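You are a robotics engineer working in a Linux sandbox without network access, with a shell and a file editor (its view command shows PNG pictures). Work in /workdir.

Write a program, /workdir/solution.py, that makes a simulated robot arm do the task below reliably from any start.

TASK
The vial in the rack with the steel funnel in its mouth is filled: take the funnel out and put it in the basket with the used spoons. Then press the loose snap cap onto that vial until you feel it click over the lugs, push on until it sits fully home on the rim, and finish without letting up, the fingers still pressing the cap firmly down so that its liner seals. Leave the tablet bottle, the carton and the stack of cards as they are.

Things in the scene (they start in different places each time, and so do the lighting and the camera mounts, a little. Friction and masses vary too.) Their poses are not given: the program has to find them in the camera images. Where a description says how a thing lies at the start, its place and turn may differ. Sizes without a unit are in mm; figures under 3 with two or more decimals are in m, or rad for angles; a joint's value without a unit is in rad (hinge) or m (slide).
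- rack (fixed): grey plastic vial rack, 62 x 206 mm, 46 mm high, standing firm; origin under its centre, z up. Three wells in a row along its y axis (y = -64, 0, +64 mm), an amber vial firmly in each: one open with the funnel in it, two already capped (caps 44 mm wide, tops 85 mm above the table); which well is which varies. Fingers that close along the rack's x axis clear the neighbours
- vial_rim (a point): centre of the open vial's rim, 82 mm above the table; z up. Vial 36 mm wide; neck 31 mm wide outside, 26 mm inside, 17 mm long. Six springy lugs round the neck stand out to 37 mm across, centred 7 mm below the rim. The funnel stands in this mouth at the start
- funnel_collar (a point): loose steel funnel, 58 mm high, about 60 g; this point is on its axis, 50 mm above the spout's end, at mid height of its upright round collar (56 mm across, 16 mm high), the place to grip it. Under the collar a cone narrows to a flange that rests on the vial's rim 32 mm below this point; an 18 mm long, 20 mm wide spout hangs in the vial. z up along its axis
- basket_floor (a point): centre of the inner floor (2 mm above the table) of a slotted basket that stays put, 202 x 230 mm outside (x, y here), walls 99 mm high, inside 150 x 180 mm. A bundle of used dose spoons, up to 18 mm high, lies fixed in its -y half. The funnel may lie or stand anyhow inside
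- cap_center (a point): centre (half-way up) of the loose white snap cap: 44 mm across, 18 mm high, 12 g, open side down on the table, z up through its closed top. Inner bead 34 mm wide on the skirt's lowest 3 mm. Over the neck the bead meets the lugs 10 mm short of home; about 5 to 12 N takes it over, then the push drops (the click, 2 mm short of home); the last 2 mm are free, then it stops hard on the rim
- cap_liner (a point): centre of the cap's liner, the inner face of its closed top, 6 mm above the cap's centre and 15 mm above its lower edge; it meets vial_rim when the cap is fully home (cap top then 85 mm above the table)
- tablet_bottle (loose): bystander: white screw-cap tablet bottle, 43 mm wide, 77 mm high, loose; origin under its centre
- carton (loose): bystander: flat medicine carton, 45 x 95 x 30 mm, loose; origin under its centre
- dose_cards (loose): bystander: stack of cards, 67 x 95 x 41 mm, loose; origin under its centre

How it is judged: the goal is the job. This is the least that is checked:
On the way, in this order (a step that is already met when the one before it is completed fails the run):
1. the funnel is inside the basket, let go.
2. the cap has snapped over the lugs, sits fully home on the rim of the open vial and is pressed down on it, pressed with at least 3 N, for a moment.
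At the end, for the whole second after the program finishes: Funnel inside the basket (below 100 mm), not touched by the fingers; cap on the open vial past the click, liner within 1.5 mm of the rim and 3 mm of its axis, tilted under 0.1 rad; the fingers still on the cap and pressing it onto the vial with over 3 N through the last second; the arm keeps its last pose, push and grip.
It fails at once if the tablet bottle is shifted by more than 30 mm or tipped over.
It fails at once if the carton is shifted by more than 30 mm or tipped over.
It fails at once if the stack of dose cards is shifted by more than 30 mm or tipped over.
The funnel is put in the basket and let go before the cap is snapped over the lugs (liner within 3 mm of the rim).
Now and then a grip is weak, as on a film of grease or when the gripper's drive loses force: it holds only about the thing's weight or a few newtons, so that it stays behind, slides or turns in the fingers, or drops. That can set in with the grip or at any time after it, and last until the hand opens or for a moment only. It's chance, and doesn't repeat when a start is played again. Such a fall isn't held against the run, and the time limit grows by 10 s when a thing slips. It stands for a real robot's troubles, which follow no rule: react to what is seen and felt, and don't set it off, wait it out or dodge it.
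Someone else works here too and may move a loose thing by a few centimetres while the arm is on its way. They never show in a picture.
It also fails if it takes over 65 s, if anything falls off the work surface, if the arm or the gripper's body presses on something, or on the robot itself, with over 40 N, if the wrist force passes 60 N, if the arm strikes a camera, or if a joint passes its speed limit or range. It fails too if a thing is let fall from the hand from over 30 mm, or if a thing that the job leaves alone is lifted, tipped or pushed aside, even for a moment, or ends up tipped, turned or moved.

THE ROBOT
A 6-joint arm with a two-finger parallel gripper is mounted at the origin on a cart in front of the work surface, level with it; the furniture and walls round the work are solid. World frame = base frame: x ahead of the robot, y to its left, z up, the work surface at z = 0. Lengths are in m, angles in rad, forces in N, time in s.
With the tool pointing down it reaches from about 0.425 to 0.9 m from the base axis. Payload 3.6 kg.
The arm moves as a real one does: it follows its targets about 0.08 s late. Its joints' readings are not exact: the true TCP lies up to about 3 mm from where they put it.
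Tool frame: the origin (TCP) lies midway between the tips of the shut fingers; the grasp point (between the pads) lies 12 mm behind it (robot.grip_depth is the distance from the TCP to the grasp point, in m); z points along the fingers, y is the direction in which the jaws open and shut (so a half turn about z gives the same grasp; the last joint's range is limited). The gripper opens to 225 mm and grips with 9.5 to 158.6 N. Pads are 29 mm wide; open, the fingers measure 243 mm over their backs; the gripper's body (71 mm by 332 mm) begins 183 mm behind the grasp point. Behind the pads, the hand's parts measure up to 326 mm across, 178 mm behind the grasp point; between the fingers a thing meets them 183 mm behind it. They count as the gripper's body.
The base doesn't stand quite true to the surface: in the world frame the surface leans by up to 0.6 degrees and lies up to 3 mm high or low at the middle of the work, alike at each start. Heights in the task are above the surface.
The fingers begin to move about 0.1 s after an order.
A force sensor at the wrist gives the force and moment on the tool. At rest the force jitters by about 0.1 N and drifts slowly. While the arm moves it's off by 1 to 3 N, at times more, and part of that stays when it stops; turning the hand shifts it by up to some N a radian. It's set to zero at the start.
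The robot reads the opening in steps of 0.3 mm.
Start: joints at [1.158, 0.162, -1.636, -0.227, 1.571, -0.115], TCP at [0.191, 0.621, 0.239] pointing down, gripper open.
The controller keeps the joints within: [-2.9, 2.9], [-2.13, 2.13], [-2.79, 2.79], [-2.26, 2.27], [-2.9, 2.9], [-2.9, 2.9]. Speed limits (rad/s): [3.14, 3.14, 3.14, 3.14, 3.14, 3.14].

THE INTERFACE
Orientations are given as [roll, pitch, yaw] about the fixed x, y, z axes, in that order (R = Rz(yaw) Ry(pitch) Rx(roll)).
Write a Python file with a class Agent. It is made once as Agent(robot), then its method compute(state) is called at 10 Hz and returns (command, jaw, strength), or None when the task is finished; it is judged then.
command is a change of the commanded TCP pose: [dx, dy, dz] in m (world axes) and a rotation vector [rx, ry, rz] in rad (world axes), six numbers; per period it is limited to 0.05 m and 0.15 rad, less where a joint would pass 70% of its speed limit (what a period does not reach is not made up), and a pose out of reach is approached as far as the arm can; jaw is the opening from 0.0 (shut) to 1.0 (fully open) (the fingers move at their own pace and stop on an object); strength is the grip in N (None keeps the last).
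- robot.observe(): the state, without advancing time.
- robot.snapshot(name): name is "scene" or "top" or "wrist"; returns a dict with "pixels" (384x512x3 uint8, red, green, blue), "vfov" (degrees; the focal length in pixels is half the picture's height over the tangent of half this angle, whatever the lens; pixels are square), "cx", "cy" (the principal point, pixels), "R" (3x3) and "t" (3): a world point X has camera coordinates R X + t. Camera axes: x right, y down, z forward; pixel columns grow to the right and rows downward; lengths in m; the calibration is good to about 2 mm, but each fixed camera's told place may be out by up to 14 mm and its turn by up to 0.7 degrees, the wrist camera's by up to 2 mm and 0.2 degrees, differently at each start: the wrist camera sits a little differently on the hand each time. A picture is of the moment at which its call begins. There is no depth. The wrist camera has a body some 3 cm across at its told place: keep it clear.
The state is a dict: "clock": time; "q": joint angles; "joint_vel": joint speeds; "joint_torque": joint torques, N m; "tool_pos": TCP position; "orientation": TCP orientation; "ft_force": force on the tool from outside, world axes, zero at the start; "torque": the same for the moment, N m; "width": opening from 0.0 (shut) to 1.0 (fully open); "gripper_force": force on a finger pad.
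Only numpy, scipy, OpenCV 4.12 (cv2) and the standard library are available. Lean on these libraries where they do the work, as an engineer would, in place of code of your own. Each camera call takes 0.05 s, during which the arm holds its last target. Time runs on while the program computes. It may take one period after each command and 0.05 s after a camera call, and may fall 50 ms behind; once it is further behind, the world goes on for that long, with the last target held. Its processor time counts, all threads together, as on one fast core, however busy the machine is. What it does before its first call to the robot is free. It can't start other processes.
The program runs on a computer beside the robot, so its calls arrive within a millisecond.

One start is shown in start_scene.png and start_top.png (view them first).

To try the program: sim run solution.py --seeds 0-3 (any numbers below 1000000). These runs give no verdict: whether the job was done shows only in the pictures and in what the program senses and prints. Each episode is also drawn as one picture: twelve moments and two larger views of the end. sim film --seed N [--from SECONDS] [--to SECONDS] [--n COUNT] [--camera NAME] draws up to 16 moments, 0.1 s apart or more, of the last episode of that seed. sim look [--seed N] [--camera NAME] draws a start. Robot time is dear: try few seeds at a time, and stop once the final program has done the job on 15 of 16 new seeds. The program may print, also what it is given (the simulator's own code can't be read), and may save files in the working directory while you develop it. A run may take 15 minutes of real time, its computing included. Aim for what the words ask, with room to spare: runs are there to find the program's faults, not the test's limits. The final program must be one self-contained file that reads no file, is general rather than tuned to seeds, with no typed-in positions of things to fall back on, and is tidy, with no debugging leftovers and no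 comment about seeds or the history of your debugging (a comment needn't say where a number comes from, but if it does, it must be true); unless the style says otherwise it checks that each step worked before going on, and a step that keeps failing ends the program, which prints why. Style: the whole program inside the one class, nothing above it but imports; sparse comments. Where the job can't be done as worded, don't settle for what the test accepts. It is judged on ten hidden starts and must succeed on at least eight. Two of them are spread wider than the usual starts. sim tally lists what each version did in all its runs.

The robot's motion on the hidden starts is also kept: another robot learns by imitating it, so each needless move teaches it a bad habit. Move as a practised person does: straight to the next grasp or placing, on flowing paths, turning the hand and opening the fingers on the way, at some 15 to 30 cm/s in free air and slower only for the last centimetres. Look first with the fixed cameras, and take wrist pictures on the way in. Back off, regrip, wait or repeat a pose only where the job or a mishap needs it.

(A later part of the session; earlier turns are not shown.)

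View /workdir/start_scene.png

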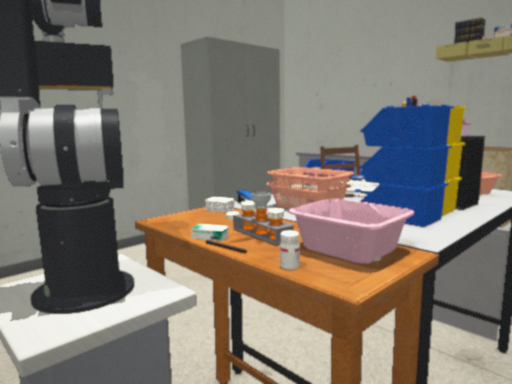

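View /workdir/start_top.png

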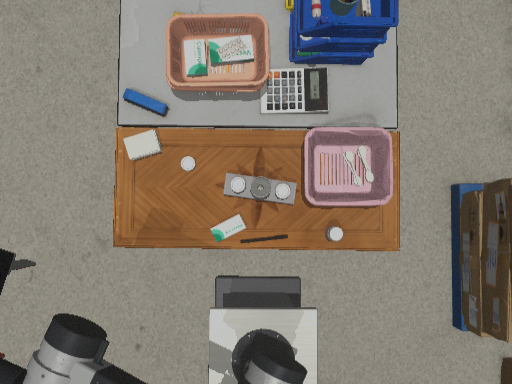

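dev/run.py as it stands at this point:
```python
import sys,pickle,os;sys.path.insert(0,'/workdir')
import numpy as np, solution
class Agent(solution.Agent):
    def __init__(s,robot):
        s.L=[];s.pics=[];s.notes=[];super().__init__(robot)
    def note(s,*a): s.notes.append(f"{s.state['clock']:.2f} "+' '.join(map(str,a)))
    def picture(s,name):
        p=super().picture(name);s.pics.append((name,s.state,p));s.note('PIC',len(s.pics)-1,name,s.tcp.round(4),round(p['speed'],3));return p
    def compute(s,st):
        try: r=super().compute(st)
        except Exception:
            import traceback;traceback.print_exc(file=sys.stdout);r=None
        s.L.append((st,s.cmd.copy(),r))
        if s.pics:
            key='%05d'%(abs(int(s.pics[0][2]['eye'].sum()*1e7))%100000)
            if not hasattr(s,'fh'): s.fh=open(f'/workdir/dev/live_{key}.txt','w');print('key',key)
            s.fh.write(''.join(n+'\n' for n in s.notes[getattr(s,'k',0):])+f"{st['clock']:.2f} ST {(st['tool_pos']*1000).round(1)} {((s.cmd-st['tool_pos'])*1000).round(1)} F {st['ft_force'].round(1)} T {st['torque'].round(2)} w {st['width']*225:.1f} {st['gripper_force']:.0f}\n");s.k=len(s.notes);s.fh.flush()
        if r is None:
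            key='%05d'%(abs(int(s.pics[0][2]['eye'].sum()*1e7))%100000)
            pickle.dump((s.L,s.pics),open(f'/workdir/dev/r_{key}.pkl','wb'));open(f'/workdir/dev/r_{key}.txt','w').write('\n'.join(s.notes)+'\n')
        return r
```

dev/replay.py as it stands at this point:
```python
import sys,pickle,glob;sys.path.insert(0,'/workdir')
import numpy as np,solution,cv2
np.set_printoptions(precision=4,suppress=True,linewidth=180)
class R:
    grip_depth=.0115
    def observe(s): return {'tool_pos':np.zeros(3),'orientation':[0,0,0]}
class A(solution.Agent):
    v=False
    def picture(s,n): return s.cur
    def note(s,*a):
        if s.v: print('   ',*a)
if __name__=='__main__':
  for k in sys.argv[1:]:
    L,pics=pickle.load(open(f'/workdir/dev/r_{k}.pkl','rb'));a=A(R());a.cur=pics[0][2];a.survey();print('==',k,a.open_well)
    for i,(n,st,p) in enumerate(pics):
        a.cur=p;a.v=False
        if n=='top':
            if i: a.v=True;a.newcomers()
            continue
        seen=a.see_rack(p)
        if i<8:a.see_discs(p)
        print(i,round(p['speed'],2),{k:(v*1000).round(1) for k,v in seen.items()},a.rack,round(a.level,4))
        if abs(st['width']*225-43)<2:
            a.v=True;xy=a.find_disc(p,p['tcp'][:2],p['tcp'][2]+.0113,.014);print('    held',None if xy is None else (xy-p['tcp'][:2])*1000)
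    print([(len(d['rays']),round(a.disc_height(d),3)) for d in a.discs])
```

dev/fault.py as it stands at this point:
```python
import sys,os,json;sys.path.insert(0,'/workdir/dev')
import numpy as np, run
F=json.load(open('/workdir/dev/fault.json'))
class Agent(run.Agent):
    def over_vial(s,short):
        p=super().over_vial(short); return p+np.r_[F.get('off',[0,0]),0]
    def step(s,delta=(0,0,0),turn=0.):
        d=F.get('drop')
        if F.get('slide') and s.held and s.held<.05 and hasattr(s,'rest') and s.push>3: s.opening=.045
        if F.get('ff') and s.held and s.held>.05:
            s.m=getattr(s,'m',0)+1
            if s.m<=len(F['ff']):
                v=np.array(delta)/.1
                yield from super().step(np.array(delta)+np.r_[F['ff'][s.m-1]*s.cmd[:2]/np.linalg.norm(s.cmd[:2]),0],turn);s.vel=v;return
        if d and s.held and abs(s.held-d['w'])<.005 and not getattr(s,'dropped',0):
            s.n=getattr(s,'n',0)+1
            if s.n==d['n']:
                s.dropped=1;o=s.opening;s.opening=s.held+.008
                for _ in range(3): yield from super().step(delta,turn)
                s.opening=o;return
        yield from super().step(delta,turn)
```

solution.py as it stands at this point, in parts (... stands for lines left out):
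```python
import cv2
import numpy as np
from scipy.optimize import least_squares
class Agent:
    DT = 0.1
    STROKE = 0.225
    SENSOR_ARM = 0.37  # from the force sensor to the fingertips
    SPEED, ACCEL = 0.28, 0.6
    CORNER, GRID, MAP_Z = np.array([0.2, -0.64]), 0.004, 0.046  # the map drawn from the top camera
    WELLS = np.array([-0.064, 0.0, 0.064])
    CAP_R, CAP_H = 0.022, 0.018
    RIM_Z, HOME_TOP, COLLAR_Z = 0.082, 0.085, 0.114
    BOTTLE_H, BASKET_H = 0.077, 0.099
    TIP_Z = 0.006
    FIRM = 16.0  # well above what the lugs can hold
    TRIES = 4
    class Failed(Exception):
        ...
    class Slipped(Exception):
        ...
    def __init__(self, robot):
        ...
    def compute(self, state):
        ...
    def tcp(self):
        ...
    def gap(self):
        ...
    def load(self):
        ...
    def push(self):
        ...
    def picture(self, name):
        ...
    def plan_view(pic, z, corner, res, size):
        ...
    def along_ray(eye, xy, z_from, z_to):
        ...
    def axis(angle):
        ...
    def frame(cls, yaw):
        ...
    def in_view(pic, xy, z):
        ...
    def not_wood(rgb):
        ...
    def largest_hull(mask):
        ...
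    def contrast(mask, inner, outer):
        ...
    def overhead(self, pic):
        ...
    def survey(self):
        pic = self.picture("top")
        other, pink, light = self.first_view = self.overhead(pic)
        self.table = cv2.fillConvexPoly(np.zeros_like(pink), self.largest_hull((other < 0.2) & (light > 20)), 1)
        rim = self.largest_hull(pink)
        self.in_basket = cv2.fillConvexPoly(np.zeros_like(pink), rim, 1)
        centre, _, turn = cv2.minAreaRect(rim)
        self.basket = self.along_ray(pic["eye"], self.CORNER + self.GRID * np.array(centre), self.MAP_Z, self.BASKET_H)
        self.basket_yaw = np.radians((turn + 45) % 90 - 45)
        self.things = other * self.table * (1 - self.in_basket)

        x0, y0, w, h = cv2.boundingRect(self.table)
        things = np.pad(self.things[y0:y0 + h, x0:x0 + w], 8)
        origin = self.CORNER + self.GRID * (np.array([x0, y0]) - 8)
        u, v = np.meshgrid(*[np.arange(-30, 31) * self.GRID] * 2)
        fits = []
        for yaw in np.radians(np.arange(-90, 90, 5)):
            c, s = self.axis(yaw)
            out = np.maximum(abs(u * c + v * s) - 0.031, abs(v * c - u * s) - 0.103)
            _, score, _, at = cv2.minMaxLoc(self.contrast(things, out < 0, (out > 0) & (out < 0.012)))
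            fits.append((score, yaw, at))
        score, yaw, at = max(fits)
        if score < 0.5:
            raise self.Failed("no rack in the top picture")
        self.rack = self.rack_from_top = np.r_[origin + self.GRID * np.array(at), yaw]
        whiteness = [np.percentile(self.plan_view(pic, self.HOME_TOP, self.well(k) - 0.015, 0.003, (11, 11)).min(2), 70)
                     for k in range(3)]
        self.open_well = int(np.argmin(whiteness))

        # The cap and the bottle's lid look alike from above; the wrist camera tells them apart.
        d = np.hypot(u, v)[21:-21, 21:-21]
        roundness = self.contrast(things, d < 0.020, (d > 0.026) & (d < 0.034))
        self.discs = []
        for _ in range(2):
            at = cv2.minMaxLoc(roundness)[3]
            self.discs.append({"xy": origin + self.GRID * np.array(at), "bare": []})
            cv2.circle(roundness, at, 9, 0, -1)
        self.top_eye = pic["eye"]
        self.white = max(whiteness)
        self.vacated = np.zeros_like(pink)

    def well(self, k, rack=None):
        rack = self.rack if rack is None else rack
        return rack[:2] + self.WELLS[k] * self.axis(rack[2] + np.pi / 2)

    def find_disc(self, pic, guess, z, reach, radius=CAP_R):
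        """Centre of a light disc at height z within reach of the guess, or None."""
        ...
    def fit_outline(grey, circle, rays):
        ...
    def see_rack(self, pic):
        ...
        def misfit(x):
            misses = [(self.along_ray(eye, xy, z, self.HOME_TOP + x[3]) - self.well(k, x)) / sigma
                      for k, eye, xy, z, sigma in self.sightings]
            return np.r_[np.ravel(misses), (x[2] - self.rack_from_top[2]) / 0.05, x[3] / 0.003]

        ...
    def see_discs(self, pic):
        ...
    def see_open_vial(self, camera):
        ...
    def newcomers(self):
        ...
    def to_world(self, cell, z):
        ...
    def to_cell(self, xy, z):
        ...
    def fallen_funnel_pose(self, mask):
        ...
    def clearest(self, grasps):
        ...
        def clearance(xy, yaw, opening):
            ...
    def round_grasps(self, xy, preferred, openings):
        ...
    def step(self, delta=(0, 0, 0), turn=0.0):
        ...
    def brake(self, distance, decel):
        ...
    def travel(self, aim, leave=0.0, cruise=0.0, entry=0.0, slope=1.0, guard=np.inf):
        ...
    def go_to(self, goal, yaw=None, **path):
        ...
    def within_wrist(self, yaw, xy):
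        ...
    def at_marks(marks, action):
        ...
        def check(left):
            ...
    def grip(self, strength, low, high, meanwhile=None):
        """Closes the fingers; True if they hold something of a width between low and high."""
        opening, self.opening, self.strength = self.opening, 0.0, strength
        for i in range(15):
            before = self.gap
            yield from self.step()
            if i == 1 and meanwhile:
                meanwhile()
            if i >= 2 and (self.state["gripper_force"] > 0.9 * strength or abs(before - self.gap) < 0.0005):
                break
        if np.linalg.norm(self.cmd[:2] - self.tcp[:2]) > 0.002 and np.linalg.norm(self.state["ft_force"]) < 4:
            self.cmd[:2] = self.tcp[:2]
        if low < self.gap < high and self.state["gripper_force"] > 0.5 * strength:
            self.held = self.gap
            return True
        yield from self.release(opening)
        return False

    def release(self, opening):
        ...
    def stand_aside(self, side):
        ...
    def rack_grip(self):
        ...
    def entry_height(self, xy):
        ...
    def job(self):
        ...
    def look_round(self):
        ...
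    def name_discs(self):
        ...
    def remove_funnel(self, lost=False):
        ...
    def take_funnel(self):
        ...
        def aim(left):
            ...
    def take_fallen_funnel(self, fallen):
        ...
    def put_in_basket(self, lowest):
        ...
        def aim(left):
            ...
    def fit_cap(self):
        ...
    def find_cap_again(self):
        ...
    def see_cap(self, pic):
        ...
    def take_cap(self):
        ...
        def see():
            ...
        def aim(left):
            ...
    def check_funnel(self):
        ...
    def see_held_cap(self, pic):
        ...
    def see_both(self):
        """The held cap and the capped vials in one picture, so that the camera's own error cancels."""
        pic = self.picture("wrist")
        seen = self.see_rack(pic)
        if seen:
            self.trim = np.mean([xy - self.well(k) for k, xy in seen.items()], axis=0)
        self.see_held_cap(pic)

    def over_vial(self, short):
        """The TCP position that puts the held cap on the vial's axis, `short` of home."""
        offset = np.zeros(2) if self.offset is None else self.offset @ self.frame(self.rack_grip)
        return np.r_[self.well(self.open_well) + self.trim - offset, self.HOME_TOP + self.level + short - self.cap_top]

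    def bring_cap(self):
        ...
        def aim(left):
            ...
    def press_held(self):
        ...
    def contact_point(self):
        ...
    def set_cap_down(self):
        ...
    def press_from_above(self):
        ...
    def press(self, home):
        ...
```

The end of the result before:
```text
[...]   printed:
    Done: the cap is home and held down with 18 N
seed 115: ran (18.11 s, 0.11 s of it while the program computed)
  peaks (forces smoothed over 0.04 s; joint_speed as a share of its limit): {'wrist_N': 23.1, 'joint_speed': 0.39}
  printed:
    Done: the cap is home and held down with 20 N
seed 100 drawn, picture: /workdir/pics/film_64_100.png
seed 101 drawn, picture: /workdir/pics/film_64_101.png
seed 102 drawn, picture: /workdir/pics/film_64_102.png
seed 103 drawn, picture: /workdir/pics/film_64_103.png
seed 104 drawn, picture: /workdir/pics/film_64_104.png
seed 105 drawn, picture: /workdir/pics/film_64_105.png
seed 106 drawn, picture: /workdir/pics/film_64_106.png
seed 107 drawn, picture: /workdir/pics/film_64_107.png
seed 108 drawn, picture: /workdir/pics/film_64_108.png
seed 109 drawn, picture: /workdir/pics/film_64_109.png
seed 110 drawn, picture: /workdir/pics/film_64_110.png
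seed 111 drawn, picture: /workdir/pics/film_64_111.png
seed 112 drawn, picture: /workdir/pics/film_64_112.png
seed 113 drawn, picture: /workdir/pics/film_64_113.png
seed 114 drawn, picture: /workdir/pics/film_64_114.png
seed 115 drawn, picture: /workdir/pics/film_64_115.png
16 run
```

```bash
cd /workdir; cp pics/film_64_105.png dev/f105.png; python3 - <<'E'
import cv2,numpy as np
L=[]
for s in range(100,116):
    im=cv2.imread(f'pics/film_64_{s}.png');L.append(cv2.putText(np.hstack([im[800:1060,200:400],im[800:1060,730:1110]]),str(s),(5,20),0,.7,(0,255,255),2))
cv2.imwrite('dev/ends.png',np.vstack([np.hstack(L[i:i+3] if i<15 else [L[15],L[0]*0,L[0]*0]) for i in range(0,16,3)]))
E
sim run dev/run.py --seeds 104-105
```

View /workdir/dev/f105.png

View /workdir/dev/ends.png

```text
seed 104: ran (18.54 s, 0.14 s of it while the program computed)
  peaks (forces smoothed over 0.04 s; joint_speed as a share of its limit): {'wrist_N': 19.3, 'joint_speed': 0.48}
  printed:
    key 09048
    Done: the cap is home and held down with 18 N
seed 105: ran (7.5 s, 0.05 s of it while the program computed)
  peaks (forces smoothed over 0.04 s; joint_speed as a share of its limit): {'wrist_N': 42.46, 'joint_speed': 0.25}; upsets: ['cap was moved 29 mm at 1.5 s']
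  printed:
    key 63676
    No hold on the funnel
    No hold on the funnel
    No hold on the funnel
    No hold on the funnel
    Stopped: the funnel could not be brought to the basket
seed 104 drawn, picture: /workdir/pics/film_66_104.png
seed 105 drawn, picture: /workdir/pics/film_66_105.png
2 run
```

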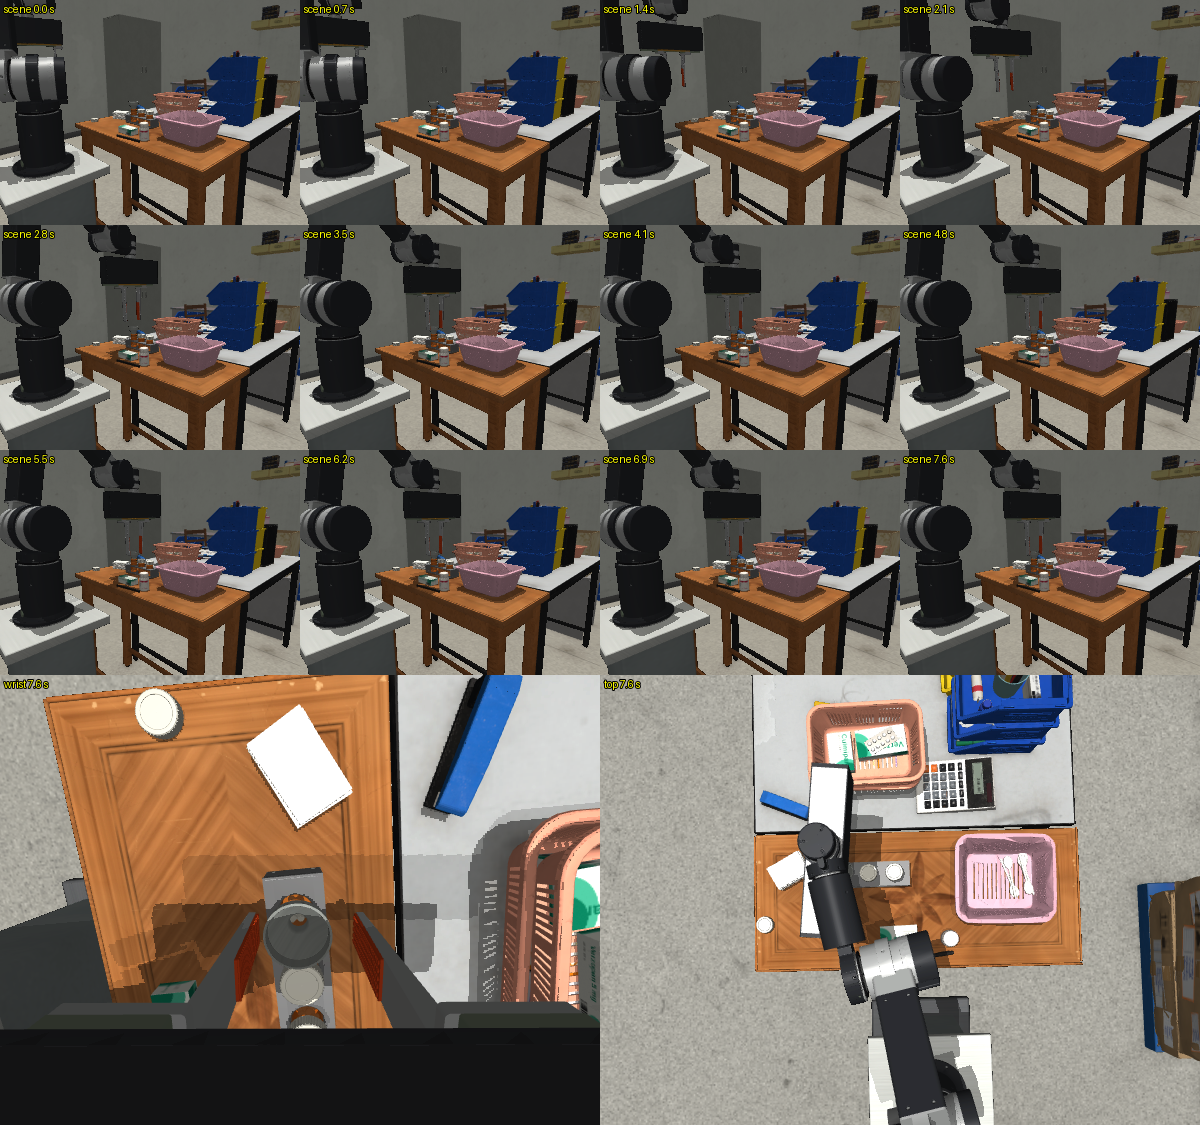

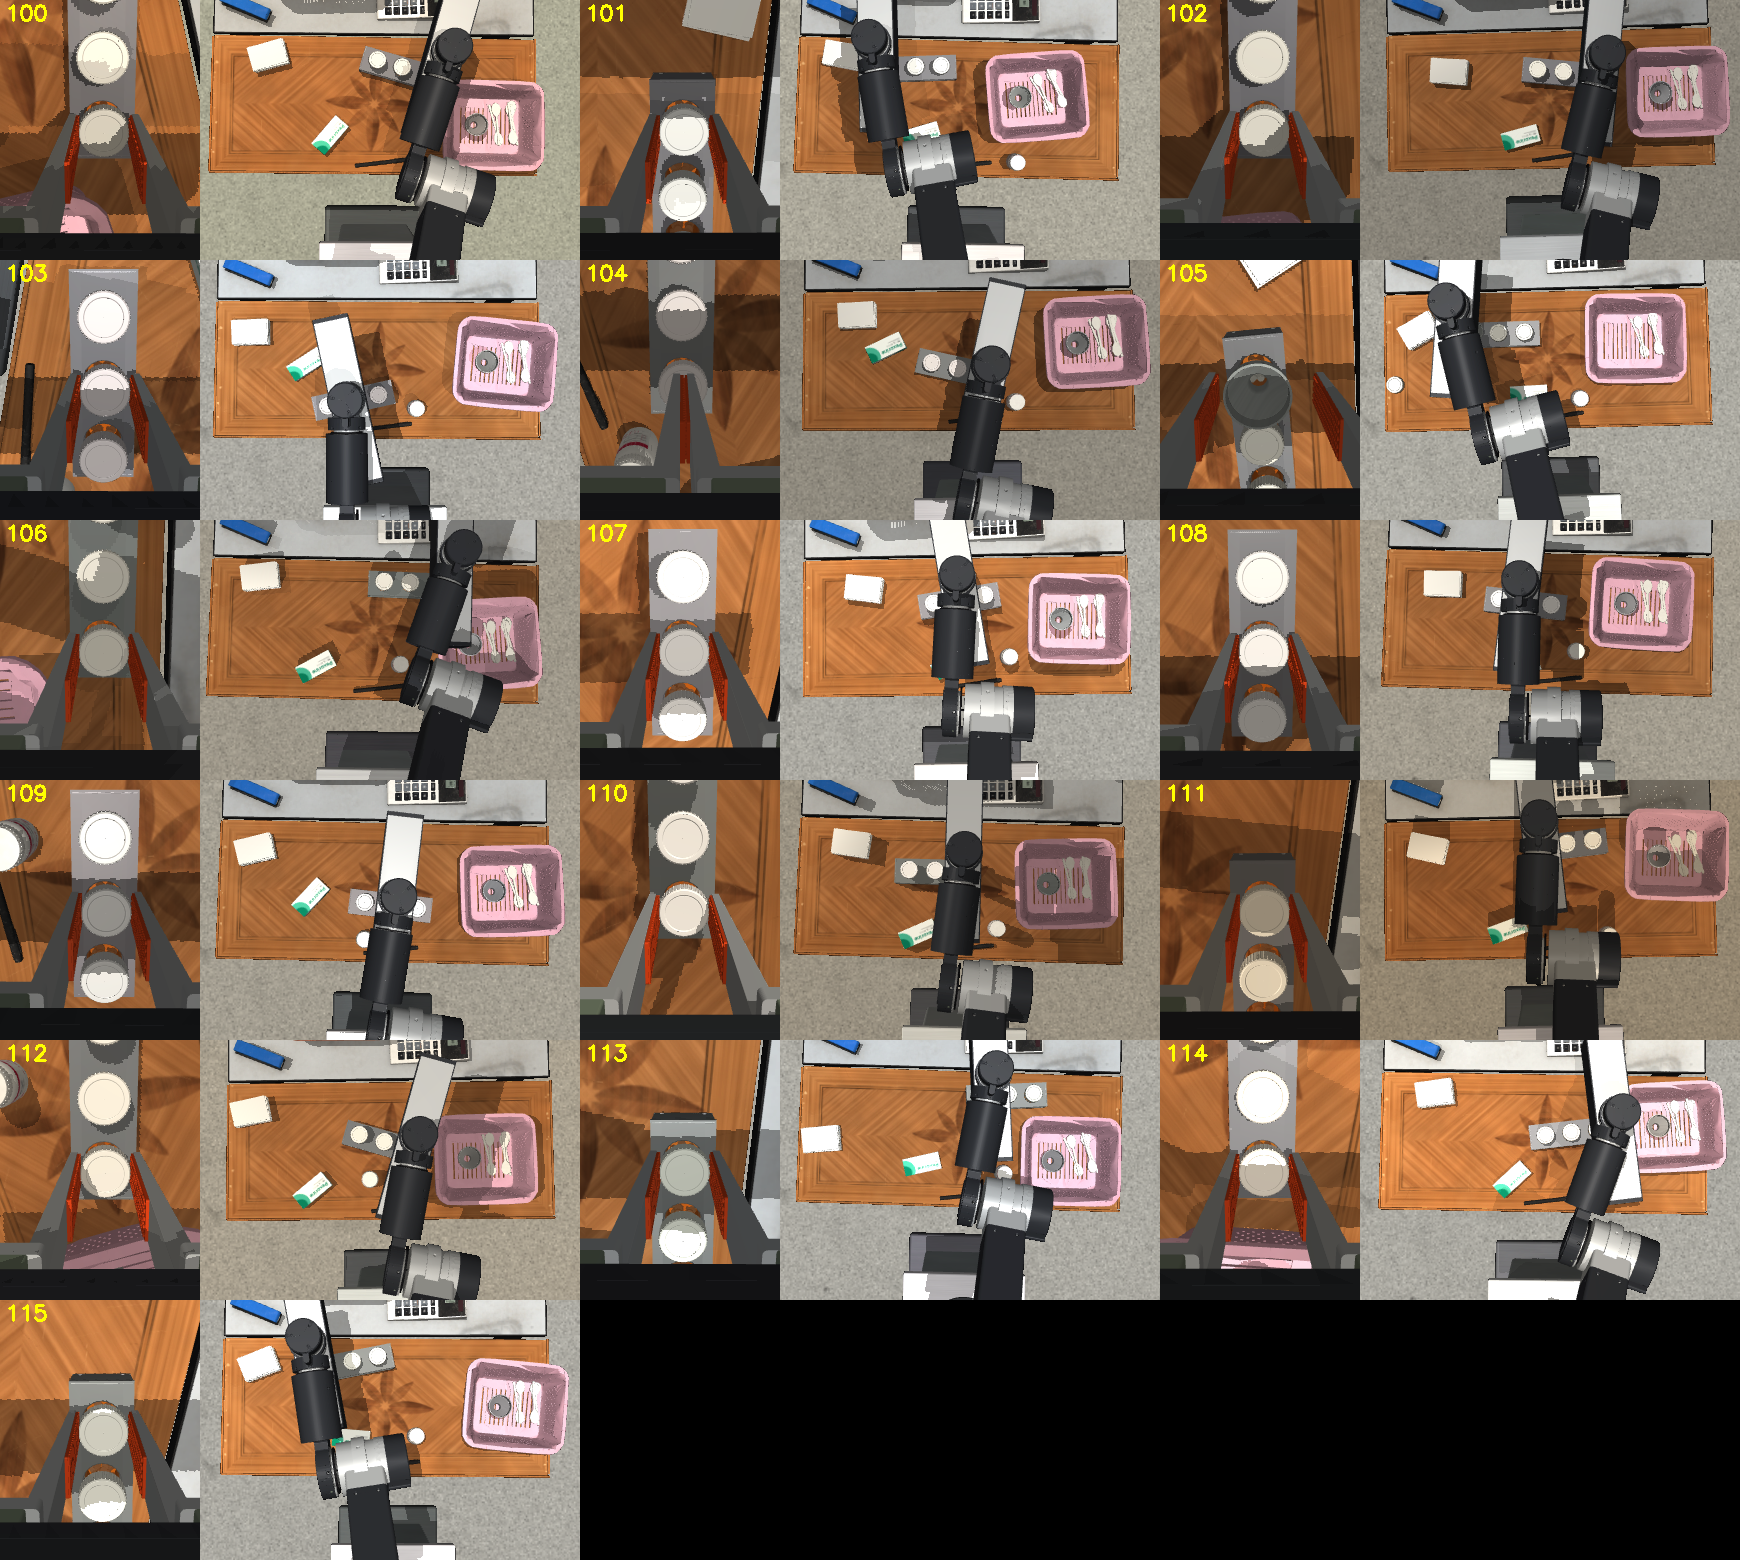

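```bash
cd /workdir/dev; cat > r5.py <<'E'
from replay import *
for f in sorted(glob.glob('/workdir/dev/r_*.pkl')):
    L,pics=pickle.load(open(f,'rb'));a=A(R());a.cur=t=pics[0][2];a.survey()
    ks=[k for k in range(3) if k!=a.open_well]
    c=[a.find_disc(t,a.well(k),.085,.012) for k in ks]
    # long edges
    res=.002;n=70;m=a.not_wood(a.plan_view(t,.046,a.rack[:2]-n*res,res,(2*n+1,)*2))
    sc=[]
    ys=a.rack[2]+np.radians(np.arange(-8,8.1,.5))
    for y in ys:
        r=cv2.warpAffine(m,cv2.getRotationMatrix2D((n,n),np.degrees(y),1),m.shape)
        p=r[n-48:n+49,n-22:n+23].mean(0);sc.append((np.diff(p)**2).sum())
    for n_,st,p in pics[1:]:
        if n_=='wrist': a.see_rack(p)
    yc=np.nan if any(x is None for x in c) else np.arctan2(*(c[1]-c[0])[::-1])-np.pi/2
    print(f[-9:-4],a.open_well,len({s[0] for s in a.sightings}),np.degrees(np.array([a.rack_from_top[2],yc,ys[np.argmax(sc)]])-a.rack[2]).round(1),np.degrees(a.rack[2]).round(1))
E
python3 r5.py; grep ST live_63676.txt | awk '$1>3.3&&$1<4.6'
```

```text
03729 0 2 [-0.8  0.3  0.2] -4.2
06568 1 2 [ 0.1 -0.1  0.1] -5.1
09048 0 2 [-2.1  0.1  0.4] -12.9
10279 1 2 [ 0.3 -0.5 -0.7] 9.7
11700 1 2 [0.2 0.3 0.2] -15.2
18281 2 2 [ 1.9  0.  -0.1] 3.1
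37241 2 2 [-0.7 -0.1 -0.2] -14.3
40113 0 2 [-1.  -0.3 -0. ] -14.0
46500 1 2 [ 1.  -0.5 -0.5] -11.0
47102 0 2 [2.5 0.2 0.5] 12.5
48429 1 2 [-0.6 -0.1 -0.1] 15.6
56858 0 2 [0.5 0.1 0. ] -15.5
57705 2 2 [-0.4 -0.1 -0.4] -4.6
63608 0 2 [-2.8 -0.4 -0.8] -7.2
63676 2 1 [ 0. nan  5.] -5.0
67484 1 2 [-1.8 -0.3 -0.3] -8.2
72897 2 2 [ 0.9 -0.5 -0.1] -15.9
74063 0 2 [ 0.2 -0.2 -0.3] 9.8
76037 0 2 [ 1.9 -0.2 -0.6] -11.9
76726 2 2 [-0.5  0.4  0.5] -9.5
89223 1 2 [-0.7 -0.9 -0.7] -14.3
3.40 ST [576.7 204.6 105.3] [-0.1 -0.2 -2.7] F [-0.2  0.2 -0.1] T [-0.    0.02  0.01] w 82.1 0
3.50 ST [576.7 204.6 103. ] [-0.  -0.2 -0.4] F [-0.3  0.1 -0.4] T [0.   0.02 0.02] w 82.1 0
3.60 ST [576.8 204.6 103.1] [-0.2 -0.2 -0.5] F [-0.6  0.1  0.4] T [0.01 0.15 0.  ] w 73.6 0
3.75 ST [576.1 206.  102.8] [ 0.5 -1.6 -0.2] F [-29.8   1.5  28.1] T [ 0.79 11.29  0.07] w 66.7 15
3.85 ST [576.1 206.  102.8] [ 0.6 -1.6 -0.2] F [-30.2   2.3  28.7] T [ 0.87 11.34  0.07] w 66.7 15
3.95 ST [576.2 205.8 102.8] [ 0.4 -1.4 -0.1] F [-0.4  0.3  0.1] T [0.02 0.09 0.03] w 75.3 0
4.05 ST [576.2 205.8 102.8] [ 0.4 -1.4 -0.1] F [-0.1 -0.   0. ] T [-0.03  0.    0.01] w 81.1 0
4.20 ST [576.2 205.8 102.8] [ 0.4 -1.4 -0.1] F [0. 0. 0.] T [-0.01 -0.   -0.01] w 81.8 0
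4.30 ST [576.2 205.8 102.8] [ 0.4 -1.4 -0.1] F [-0.2  0.4 -0.2] T [ 0.   -0.03 -0.  ] w 73.6 0
4.45 ST [576.  206.2 102.8] [ 0.6 -1.8 -0.2] F [-30.4   3.3  29.7] T [ 1.17 11.41  0.06] w 67.4 15
4.55 ST [576.  206.2 102.8] [ 0.6 -1.8 -0.2] F [-29.9   2.8  30. ] T [ 1.14 11.37  0.05] w 67.4 15
```

```bash
cd /workdir; python3 - <<'E'
s=open('solution.py').read()
for a,b in [('''        self.rack = self.rack_from_top = np.r_[origin + self.GRID * np.array(at), yaw]
''','''        centre = origin + self.GRID * np.array(at)
        self.rack = self.rack_from_top = np.r_[centre, self.yaw_of_edges(pic, centre, yaw)]
'''),
('''    def well(self, k''','''    def yaw_of_edges(self, pic, centre, rough):
        """The rack's yaw: the turn at which its long edges line up most sharply with the columns of the picture."""
        res, n = 0.002, 70
        mask = self.not_wood(self.plan_view(pic, self.MAP_Z, centre - n * res, res, (2 * n + 1,) * 2))

        def sharpness(yaw):
            upright = cv2.warpAffine(mask, cv2.getRotationMatrix2D((n, n), np.degrees(yaw), 1), mask.shape)
            return np.sum(np.diff(upright[n - 48:n + 49, n - 22:n + 23].mean(0)) ** 2)

        return max(rough + np.radians(np.arange(-10, 10.1, 0.5)), key=sharpness)

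    def well(self, k'''),
("(x[2] - self.rack_from_top[2]) / 0.05","(x[2] - self.rack_from_top[2]) / 0.015"),
('''        """Closes the fingers; True if they hold something of a width between low and high."""''','''        """Closes the fingers, yielding sideways if one pad touches first. True if the width held is within range."""'''),
('''        for i in range(15):
            before = self.gap
            yield from self.step()
            if i == 1 and meanwhile:
                meanwhile()
            if i >= 2 and (self.state["gripper_force"] > 0.9 * strength or abs(before - self.gap) < 0.0005):
                break
''','''        jaws = np.r_[self.frame(self.yaw)[1], 0]
        sideways = 0.0
        for i in range(20):
            before = self.gap
            yield from self.step(0.0015 * np.sign(sideways) * jaws * (abs(sideways) > 8))
            if i == 1 and meanwhile:
                meanwhile()
            sideways = self.load[:3] @ jaws
            stopped = self.state["gripper_force"] > 0.9 * strength or abs(before - self.gap) < 0.0005
            if i >= 2 and stopped and abs(sideways) <= 8:
                break
''')]:
    assert a in s,a; s=s.replace(a,b)
open('solution.py','w').write(s)
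s=open('dev/fault.py').read()
s=s.replace("    def over_vial","    def well(s,k,rack=None):\n        p=super().well(k,rack)\n        return p+F.get('woff',0)*np.array([1,0])*(k==getattr(s,'open_well',9) and not hasattr(s,'bottle'))\n    def over_vial")
open('dev/fault.py','w').write(s)
E
echo '{"woff":0.006}' > dev/fault.json; sim run dev/fault.py --seeds 105;  grep ST dev/live_63676.txt | awk '$1>3.5&&$1<5'; sim run solution.py --seeds 200-215
```

```text
seed 105: ran (23.34 s, 0.09 s of it while the program computed)
  peaks (forces smoothed over 0.04 s; joint_speed as a share of its limit): {'wrist_N': 42.02, 'joint_speed': 0.29}; upsets: ['cap was moved 29 mm at 1.5 s']
  printed:
    key 63676
    The cap has shifted in the fingers
    Done: the cap is home and held down with 17 N
seed 105 drawn, picture: /workdir/pics/film_67_105.png
1 run
3.54 ST [577.1 205.  103. ] [-0.  -0.2 -0.4] F [-0.5  0.3 -0.4] T [0.   0.02 0.02] w 82.1 0
3.64 ST [577.2 205.1 103.1] [-0.2 -0.2 -0.5] F [-0.6  0.3  0.2] T [0.05 0.11 0.01] w 73.6 0
3.79 ST [576.5 206.5 102.8] [-1.  -1.6 -0.2] F [-30.4   2.   28.8] T [ 0.76 11.45  0.07] w 67.4 15
3.89 ST [575.8 206.3 102.2] [-1.8 -1.5  0.4] F [-31.5   3.3  29.9] T [ 0.99 11.81  0.06] w 65.1 16
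3.99 ST [573.5 205.8 100.1] [-1.  -0.9  2.5] F [-30.    2.8  27.5] T [ 1.14 11.16  0.06] w 60.5 15
4.09 ST [571.3 205.5  98.5] [-0.2 -0.6  4.1] F [-30.2   3.5  27.7] T [ 1.25 11.07  0.04] w 56.6 15
4.19 ST [570.5 205.2  98.6] [-0.9 -0.4  4. ] F [-11.    2.3  12. ] T [0.91 4.05 0.04] w 56.0 15
4.29 ST [569.9 205.   98.7] [-0.4 -0.1  6.9] F [0.5 0.2 2.1] T [ 0.05 -0.17  0.01] w 56.0 15
4.39 ST [569.8 204.4 100.3] [ 1.7  1.1 12.8] F [ 1.  -0.5 -0.1] T [-0.03 -0.01 -0.  ] w 56.0 15
4.49 ST [568.2 203.7 103.5] [ 5.1  2.5 23.1] F [-1.2 -1.4 -3.1] T [-0.07  0.19  0.  ] w 56.0 15
4.59 ST [569.2 203.9 112.8] [ 3.6 -3.7 29.8] F [ 0.6  1.1 -2.2] T [ 0.02 -0.01 -0.01] w 56.0 15
4.69 ST [570.6 204.1 127.7] [  1.3 -15.8  27.9] F [ 0.8  2.4 -1.2] T [ 0.28 -0.06  0.01] w 56.0 15
4.79 ST [570.1 198.  143.2] [  0.3 -27.7  21.5] F [0.4 1.7 0.3] T [ 0.21 -0.05  0.  ] w 56.0 15
4.89 ST [569.2 184.8 155.4] [ -0.8 -38.4  12.6] F [-0.3  2.1 -0. ] T [ 0.21 -0.04  0.01] w 56.0 15
seed 200: ran (17.71 s, 0.11 s of it while the program computed)
  peaks (forces smoothed over 0.04 s; joint_speed as a share of its limit): {'wrist_N': 18.13, 'joint_speed': 0.26}
  printed:
    Done: the cap is home and held down with 16 N
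seed 201: ran (17.77 s, 0.17 s of it while the program computed)
  peaks (forces smoothed over 0.04 s; joint_speed as a share of its limit): {'wrist_N': 18.49, 'joint_speed': 0.32}
  printed:
    Done: the cap is home and held down with 17 N
seed 202: ran (18.41 s, 0.11 s of it while the program computed)
  peaks (forces smoothed over 0.04 s; joint_speed as a share of its limit): {'wrist_N': 18.3, 'joint_speed': 0.36}
  printed:
    Done: the cap is home and held down with 17 N
seed 203: ran (21.33 s, 0.13 s of it while the program computed)
  peaks (forces smoothed over 0.04 s; joint_speed as a share of its limit): {'wrist_N': 20.07, 'joint_speed': 0.22}; upsets: ['cap was moved 23 mm at 10.2 s']
  printed:
    The cap slipped
    Done: the cap is home and held down with 17 N
seed 204: ran (17.7 s, 0.1 s of it while the program computed)
  peaks (forces smoothed over 0.04 s; joint_speed as a share of its limit): {'wrist_N': 19.31, 'joint_speed': 0.29}
  printed:
    Done: the cap is home and held down with 17 N
seed 205: ran (17.54 s, 0.14 s of it while the program computed)
  peaks (forces smoothed over 0.04 s; joint_speed as a share of its limit): {'wrist_N': 17.36, 'joint_speed': 0.25}; upsets: ['cap was moved 21 mm at 2.2 s']
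  printed:
    Done: the cap is home and held down with 16 N
seed 206: ran (18.62 s, 0.12 s of it while the program computed)
  peaks (forces smoothed over 0.04 s; joint_speed as a share of its limit): {'wrist_N': 20.08, 'joint_speed': 0.26}; upsets: ['cap was moved 22 mm at 2.0 s']
  printed:
    Done: the cap is home and held down with 18 N
seed 207: ran (18.34 s, 0.14 s of it while the program computed)
  peaks (forces smoothed over 0.04 s; joint_speed as a share of its limit): {'wrist_N': 28.94, 'joint_speed': 0.31}; upsets: ['cap was moved 16 mm at 1.3 s']
  printed:
    Done: the cap is home and held down with 25 N
seed 208: ran (17.33 s, 0.13 s of it while the program computed)
  peaks (forces smoothed over 0.04 s; joint_speed as a share of its limit): {'wrist_N': 18.33, 'joint_speed': 0.31}
  printed:
    Done: the cap is home and held down with 16 N
seed 209: ran (17.47 s, 0.17 s of it while the program computed)
  peaks (forces smoothed over 0.04 s; joint_speed as a share of its limit): {'wrist_N': 17.8, 'joint_speed': 0.27}
  printed:
    Done: the cap is home and held down with 16 N
seed 210: ran (18.35 s, 0.05 s of it while the program computed)
  peaks (forces smoothed over 0.04 s; joint_speed as a share of its limit): {'wrist_N': 21.62, 'joint_speed': 0.33}; upsets: ['cap was moved 23 mm at 1.5 s']
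  printed:
    Done: the cap is home and held down with 19 N
seed 211: ran (17.52 s, 0.12 s of it while the program computed)
  peaks (forces smoothed over 0.04 s; joint_speed as a share of its limit): {'wrist_N': 18.83, 'joint_speed': 0.34}; upsets: ['cap was moved 22 mm at 2.1 s']
  printed:
    Done: the cap is home and held down with 17 N
seed 212: ran (17.7 s, 0.1 s of it while the program computed)
  peaks (forces smoothed over 0.04 s; joint_speed as a share of its limit): {'wrist_N': 17.22, 'joint_speed': 0.38}
  printed:
    Done: the cap is home and held down with 16 N
seed 213: ran (17.82 s, 0.12 s of it while the program computed)
  peaks (forces smoothed over 0.04 s; joint_speed as a share of its limit): {'wrist_N': 18.14, 'joint_speed': 0.27}
  printed:
    Done: the cap is home and held down with 17 N
seed 214: ran (17.72 s, 0.12 s of it while the program computed)
  peaks (forces smoothed over 0.04 s; joint_speed as a share of its limit): {'wrist_N': 18.5, 'joint_speed': 0.4}; upsets: ['cap was moved 24 mm at 3.4 s']
  printed:
    Done: the cap is home and held down with 17 N
seed 215: ran (17.72 s, 0.12 s of it while the program computed)
  peaks (forces smoothed over 0.04 s; joint_speed as a share of its limit): {'wrist_N': 30.37, 'joint_speed': 0.38}; upsets: ['cap was moved 25 mm at 1.5 s']
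  printed:
    Done: the cap is home and held down with 26 N
seed 200 drawn, picture: /workdir/pics/film_83_200.png
seed 201 drawn, picture: /workdir/pics/film_83_201.png
seed 202 drawn, picture: /workdir/pics/film_83_202.png
seed 203 drawn, picture: /workdir/pics/film_83_203.png
seed 204 drawn, picture: /workdir/pics/film_83_204.png
seed 205 drawn, picture: /workdir/pics/film_83_205.png
seed 206 drawn, picture: /workdir/pics/film_83_206.png
seed 207 drawn, picture: /workdir/pics/film_83_207.png
seed 208 drawn, picture: /workdir/pics/film_83_208.png
seed 209 drawn, picture: /workdir/pics/film_83_209.png
seed 210 drawn, picture: /workdir/pics/film_83_210.png
seed 211 drawn, picture: /workdir/pics/film_83_211.png
seed 212 drawn, picture: /workdir/pics/film_83_212.png
seed 213 drawn, picture: /workdir/pics/film_83_213.png
seed 214 drawn, picture: /workdir/pics/film_83_214.png
seed 215 drawn, picture: /workdir/pics/film_83_215.png
16 run
```

```bash
cd /workdir; python3 - <<'E'
import cv2,numpy as np
L=[]
for s in range(200,216):
    im=cv2.imread(f'pics/film_83_{s}.png');L.append(cv2.putText(np.hstack([im[800:1060,200:400],im[800:1060,730:1110]]),str(s),(5,20),0,.7,(0,255,255),2))
cv2.imwrite('dev/ends.png',np.vstack([np.hstack(L[i:i+3] if i<15 else [L[15],L[0]*0,L[0]*0]) for i in range(0,16,3)]))
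E
grep ST dev/live_63676.txt | awk '$1>13.4&&$1<18' | cut -c1-110; sim tally | tail -8; sim film --seed 203 --from 9.5 --to 20 --n 16 --camera wrist
```

View /workdir/dev/ends.png

```text
13.49 ST [542.7 247.2 121.2] [ 17.3 -27.2   3.8] F [ 0.6 -1.2  0.1] T [-0.09 -0.07  0.01] w 42.9 60
13.59 ST [551.9 231.8 123.4] [ 12.9 -20.6   1.6] F [ 0.2 -0.3  1.5] T [-0.08  0.01  0.02] w 42.9 60
13.69 ST [559.5 219.7 125. ] [  7.8 -13.3  -6. ] F [-0.2 -1.4  2. ] T [-0.09 -0.06 -0.01] w 42.9 60
13.79 ST [563.4 211.1 123. ] [  4.3  -5.2 -13.5] F [-0.9 -1.7 -1.9] T [-0.14  0.18  0.  ] w 42.9 60
13.89 ST [569.2 207.8 119.2] [ -1.5  -1.9 -16.2] F [ 2.4 -0.7  3.3] T [-0.05 -0.24  0.01] w 42.9 60
14.04 ST [569.2 206.7 109.4] [-1.6 -0.9 -9.9] F [-0.4 -0.5  1. ] T [0.01 0.01 0.01] w 42.9 60
14.14 ST [568.6 206.5 103.4] [-0.9 -0.7 -5.5] F [-0.3 -0.9 -0.5] T [-0.04  0.06  0.02] w 42.9 45
14.29 ST [568.  206.3  99.6] [-0.4 -0.4 -3.4] F [0.1 0.1 0.2] T [-0.   -0.01 -0.01] w 43.8 12
14.39 ST [568.1 206.3  98.2] [-0.4 -0.4 -3.5] F [-0.2  0.4  0.1] T [0.01 0.   0.02] w 43.8 12
14.49 ST [568.  206.2  96.5] [-0.3 -0.3 -3.4] F [-0.1  0.   0. ] T [-0.    0.02  0.02] w 43.8 12
14.59 ST [567.9 206.2  94.8] [-0.2 -0.3 -3.3] F [-0.5  0.1  0. ] T [ 0.   -0.    0.01] w 43.8 12
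14.69 ST [567.8 206.2  93.1] [-0.2 -0.3 -2.9] F [-0.4  0.3  0.6] T [0.01 0.   0.  ] w 43.8 12
14.79 ST [567.8 206.1  91.6] [-0.1 -0.3 -2.5] F [-0.   0.3  0. ] T [ 0.01 -0.   -0.  ] w 43.8 12
14.89 ST [567.8 206.1  90.4] [-0.1 -0.3 -2.5] F [-0.3 -0.3  0.1] T [0.01 0.01 0.01] w 43.8 12
14.99 ST [567.8 206.1  89.2] [-0.1 -0.3 -2.6] F [0.1 0.1 0.2] T [ 0.02 -0.01 -0.  ] w 43.8 12
15.09 ST [567.8 206.1  88. ] [-0.2 -0.3 -2.6] F [-0.3  0.3  0.4] T [-0.02  0.03  0.02] w 43.8 12
15.19 ST [567.8 206.1  86.8] [-0.1 -0.3 -2.5] F [-0.1  0.4  0.3] T [ 0.08  0.08 -0.  ] w 43.8 12
15.29 ST [567.8 206.1  85.6] [-0.1 -0.3 -2.5] F [-0.1  0.6  0.6] T [0.08 0.08 0.02] w 43.8 12
15.39 ST [567.8 206.1  84.4] [-0.1 -0.3 -2.5] F [-0.5  0.6  0.9] T [0.09 0.18 0.01] w 43.8 12
15.49 ST [567.8 206.1  83.3] [-0.2 -0.3 -2.5] F [-0.8  0.2  1.5] T [ 0.02  0.22 -0.  ] w 43.8 12
15.59 ST [567.8 206.1  82.2] [-0.2 -0.3 -2.5] F [-0.4 -0.2  1.5] T [0.03 0.3  0.  ] w 43.8 12
15.69 ST [567.8 206.1  81. ] [-0.1 -0.3 -2.5] F [-1.1  0.4  1.1] T [0.02 0.33 0.01] w 43.8 12
15.79 ST [567.8 206.1  79.8] [-0.1 -0.3 -2.4] F [-1.2 -0.4  1.6] T [0.03 0.31 0.  ] w 43.8 12
15.89 ST [567.8 206.1  78.7] [-0.1 -0.3 -2.4] F [-0.7  0.1  1.3] T [ 0.03  0.3  -0.  ] w 43.8 12
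15.99 ST [567.8 206.1  77.5] [-0.1 -0.3 -2.4] F [-1.2  0.1  1.5] T [0.03 0.32 0.  ] w 43.8 12
16.09 ST [568.1 206.2  76.8] [-0.5 -0.4 -2.2] F [-6.3 -0.5 12.2] T [-0.    2.33  0.02] w 43.2 60
16.19 ST [568.1 206.3  76. ] [-0.5 -0.4 -1.7] F [-6.3  0.7  9.7] T [ 0.35  2.21 -0.  ] w 43.2 60
16.29 ST [568.  206.2  75.4] [-0.4 -0.4 -1.5] F [-4.7  1.4  6.7] T [0.46 1.59 0.01] w 43.2 60
16.39 ST [567.8 206.2  74.8] [-0.2 -0.3 -1.4] F [-3.5  0.7  3.7] T [ 0.37  1.24 -0.02] w 43.2 60
16.49 ST [567.6 206.1  74.1] [ 0.1 -0.3 -1.3] F [-2.7  1.7  1.4] T [0.54 0.81 0.01] w 43.2 60
16.59 ST [567.5 206.1  73.5] [ 0.1 -0.3 -1.3] F [-2.1  1.3  0.7] T [ 0.49  0.76 -0.01] w 43.2 60
16.69 ST [567.5 206.1  72.9] [ 0.1 -0.3 -1.3] F [-3.   1.8 -0. ] T [0.61 0.95 0.01] w 43.2 60
16.79 ST [567.4 206.1  72.1] [ 0.2 -0.2 -1.3] F [-2.   2.1 -2. ] T [0.66 0.75 0.  ] w 43.2 60
16.89 ST [567.3 206.1  71.4] [ 0.3 -0.2 -1.4] F [-1.6  1.9 -3.4] T [ 0.67  0.59 -0.  ] w 43.2 60
16.99 ST [567.1 206.1  70.5] [ 0.5 -0.2 -1.2] F [-2.   3.5 -5.9] T [1.15 0.65 0.  ] w 43.2 60
17.09 ST [567.3 206.1  69.8] [ 0.4 -0.2 -1.4] F [-2.3  2.8 -5.4] T [ 0.95  0.76 -0.01] w 43.2 60
17.19 ST [567.6 206.1  69.3] [ 0.  -0.3 -1.7] F [-1.3  0.6 -4.1] T [0.29 0.4  0.  ] w 43.2 60
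17.29 ST [568.  206.2  68.9] [-0.4 -0.4 -1.3] F [-2.8  1.3 -0.5] T [0.43 1.05 0.01] w 43.2 60
17.39 ST [568.1 206.2  68.5] [-0.4 -0.4 -0.9] F [-3.2  1.5  0.3] T [ 0.56  1.17 -0.01] w 43.2 60
17.49 ST [568.3 206.3  68.6] [-0.7 -0.4 -1. ] F [-0.2  0.7  1. ] T [0.08 0.04 0.02] w 51.7 0
17.59 ST [568.3 206.3  68.7] [-0.7 -0.4 -1. ] F [-0.  -0.1  0.5] T [-0.01 -0.    0.  ] w 61.8 0
17.69 ST [568.3 206.2  68.6] [-0.7 -0.4  0.5] F [-0.   0.   0.2] T [0.02 0.01 0.  ] w 63.8 0
17.84 ST [568.3 206.2  68.6] [1.2 0.3 5. ] F [-0.  -0.   0.3] T [0.03 0.01 0.01] w 64.1 0
17.94 ST [566.9 205.9  67.7] [ 4.6  1.3 16.4] F [-0.4  0.1 -1.3] T [0.01 0.09 0.01] w 64.1 0
version 2, dev/probe.py: 2 runs, on seeds 8,11; peak wrist force 12 N, highest fall 0 mm, largest shift of a thing to be left alone 0 mm
version 3, dev/run.py: 13 runs, on seeds 0-12; peak wrist force 54 N, highest fall 4 mm, largest shift of a thing to be left alone 0 mm
version 4, dev/fault.py: 18 runs, on seeds 1-5,7,13-19; peak wrist force 61 N, highest fall 98 mm, largest shift of a thing to be left alone 0 mm
version 5, dev/fault.py: 3 runs, on seeds 1,3,14; peak wrist force 22 N, highest fall 19 mm, largest shift of a thing to be left alone 0 mm
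version 6, solution.py: 16 runs, on seeds 100-115; peak wrist force 42 N, highest fall 4 mm, largest shift of a thing to be left alone 0 mm
version 7, dev/run.py: 2 runs, on seeds 104-105; peak wrist force 42 N, highest fall 3 mm, largest shift of a thing to be left alone 0 mm
version 8, dev/fault.py: 1 runs, on seeds 105; peak wrist force 42 N, highest fall 3 mm, largest shift of a thing to be left alone 0 mm
version 9, solution.py as it stands: 16 runs, on seeds 200-215; peak wrist force 30 N, highest fall 4 mm, largest shift of a thing to be left alone 0 mm
picture: /workdir/pics/part_1_203.png
```

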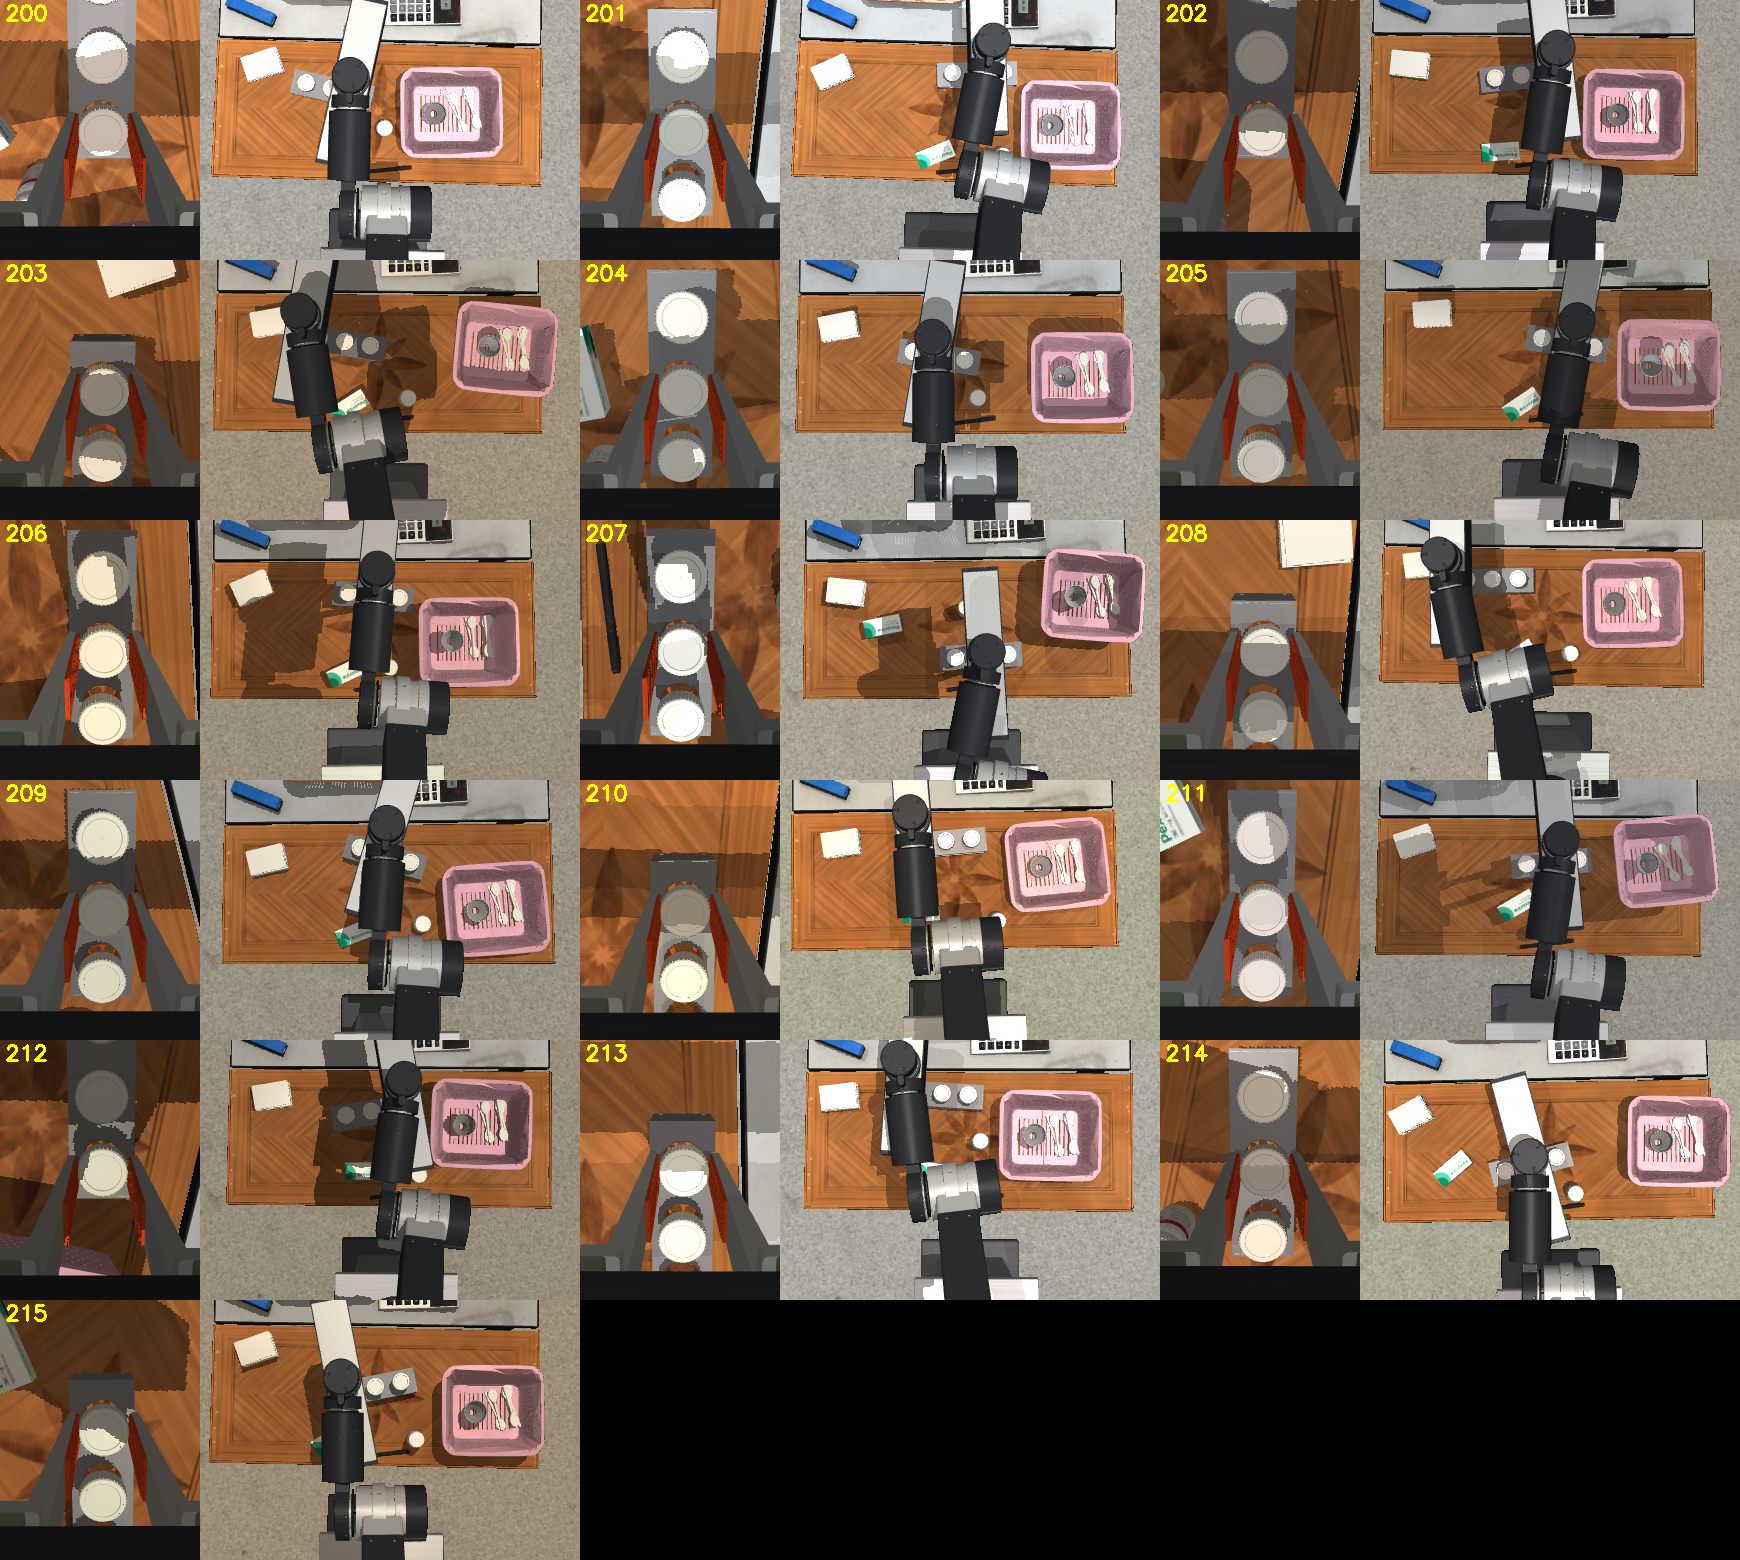

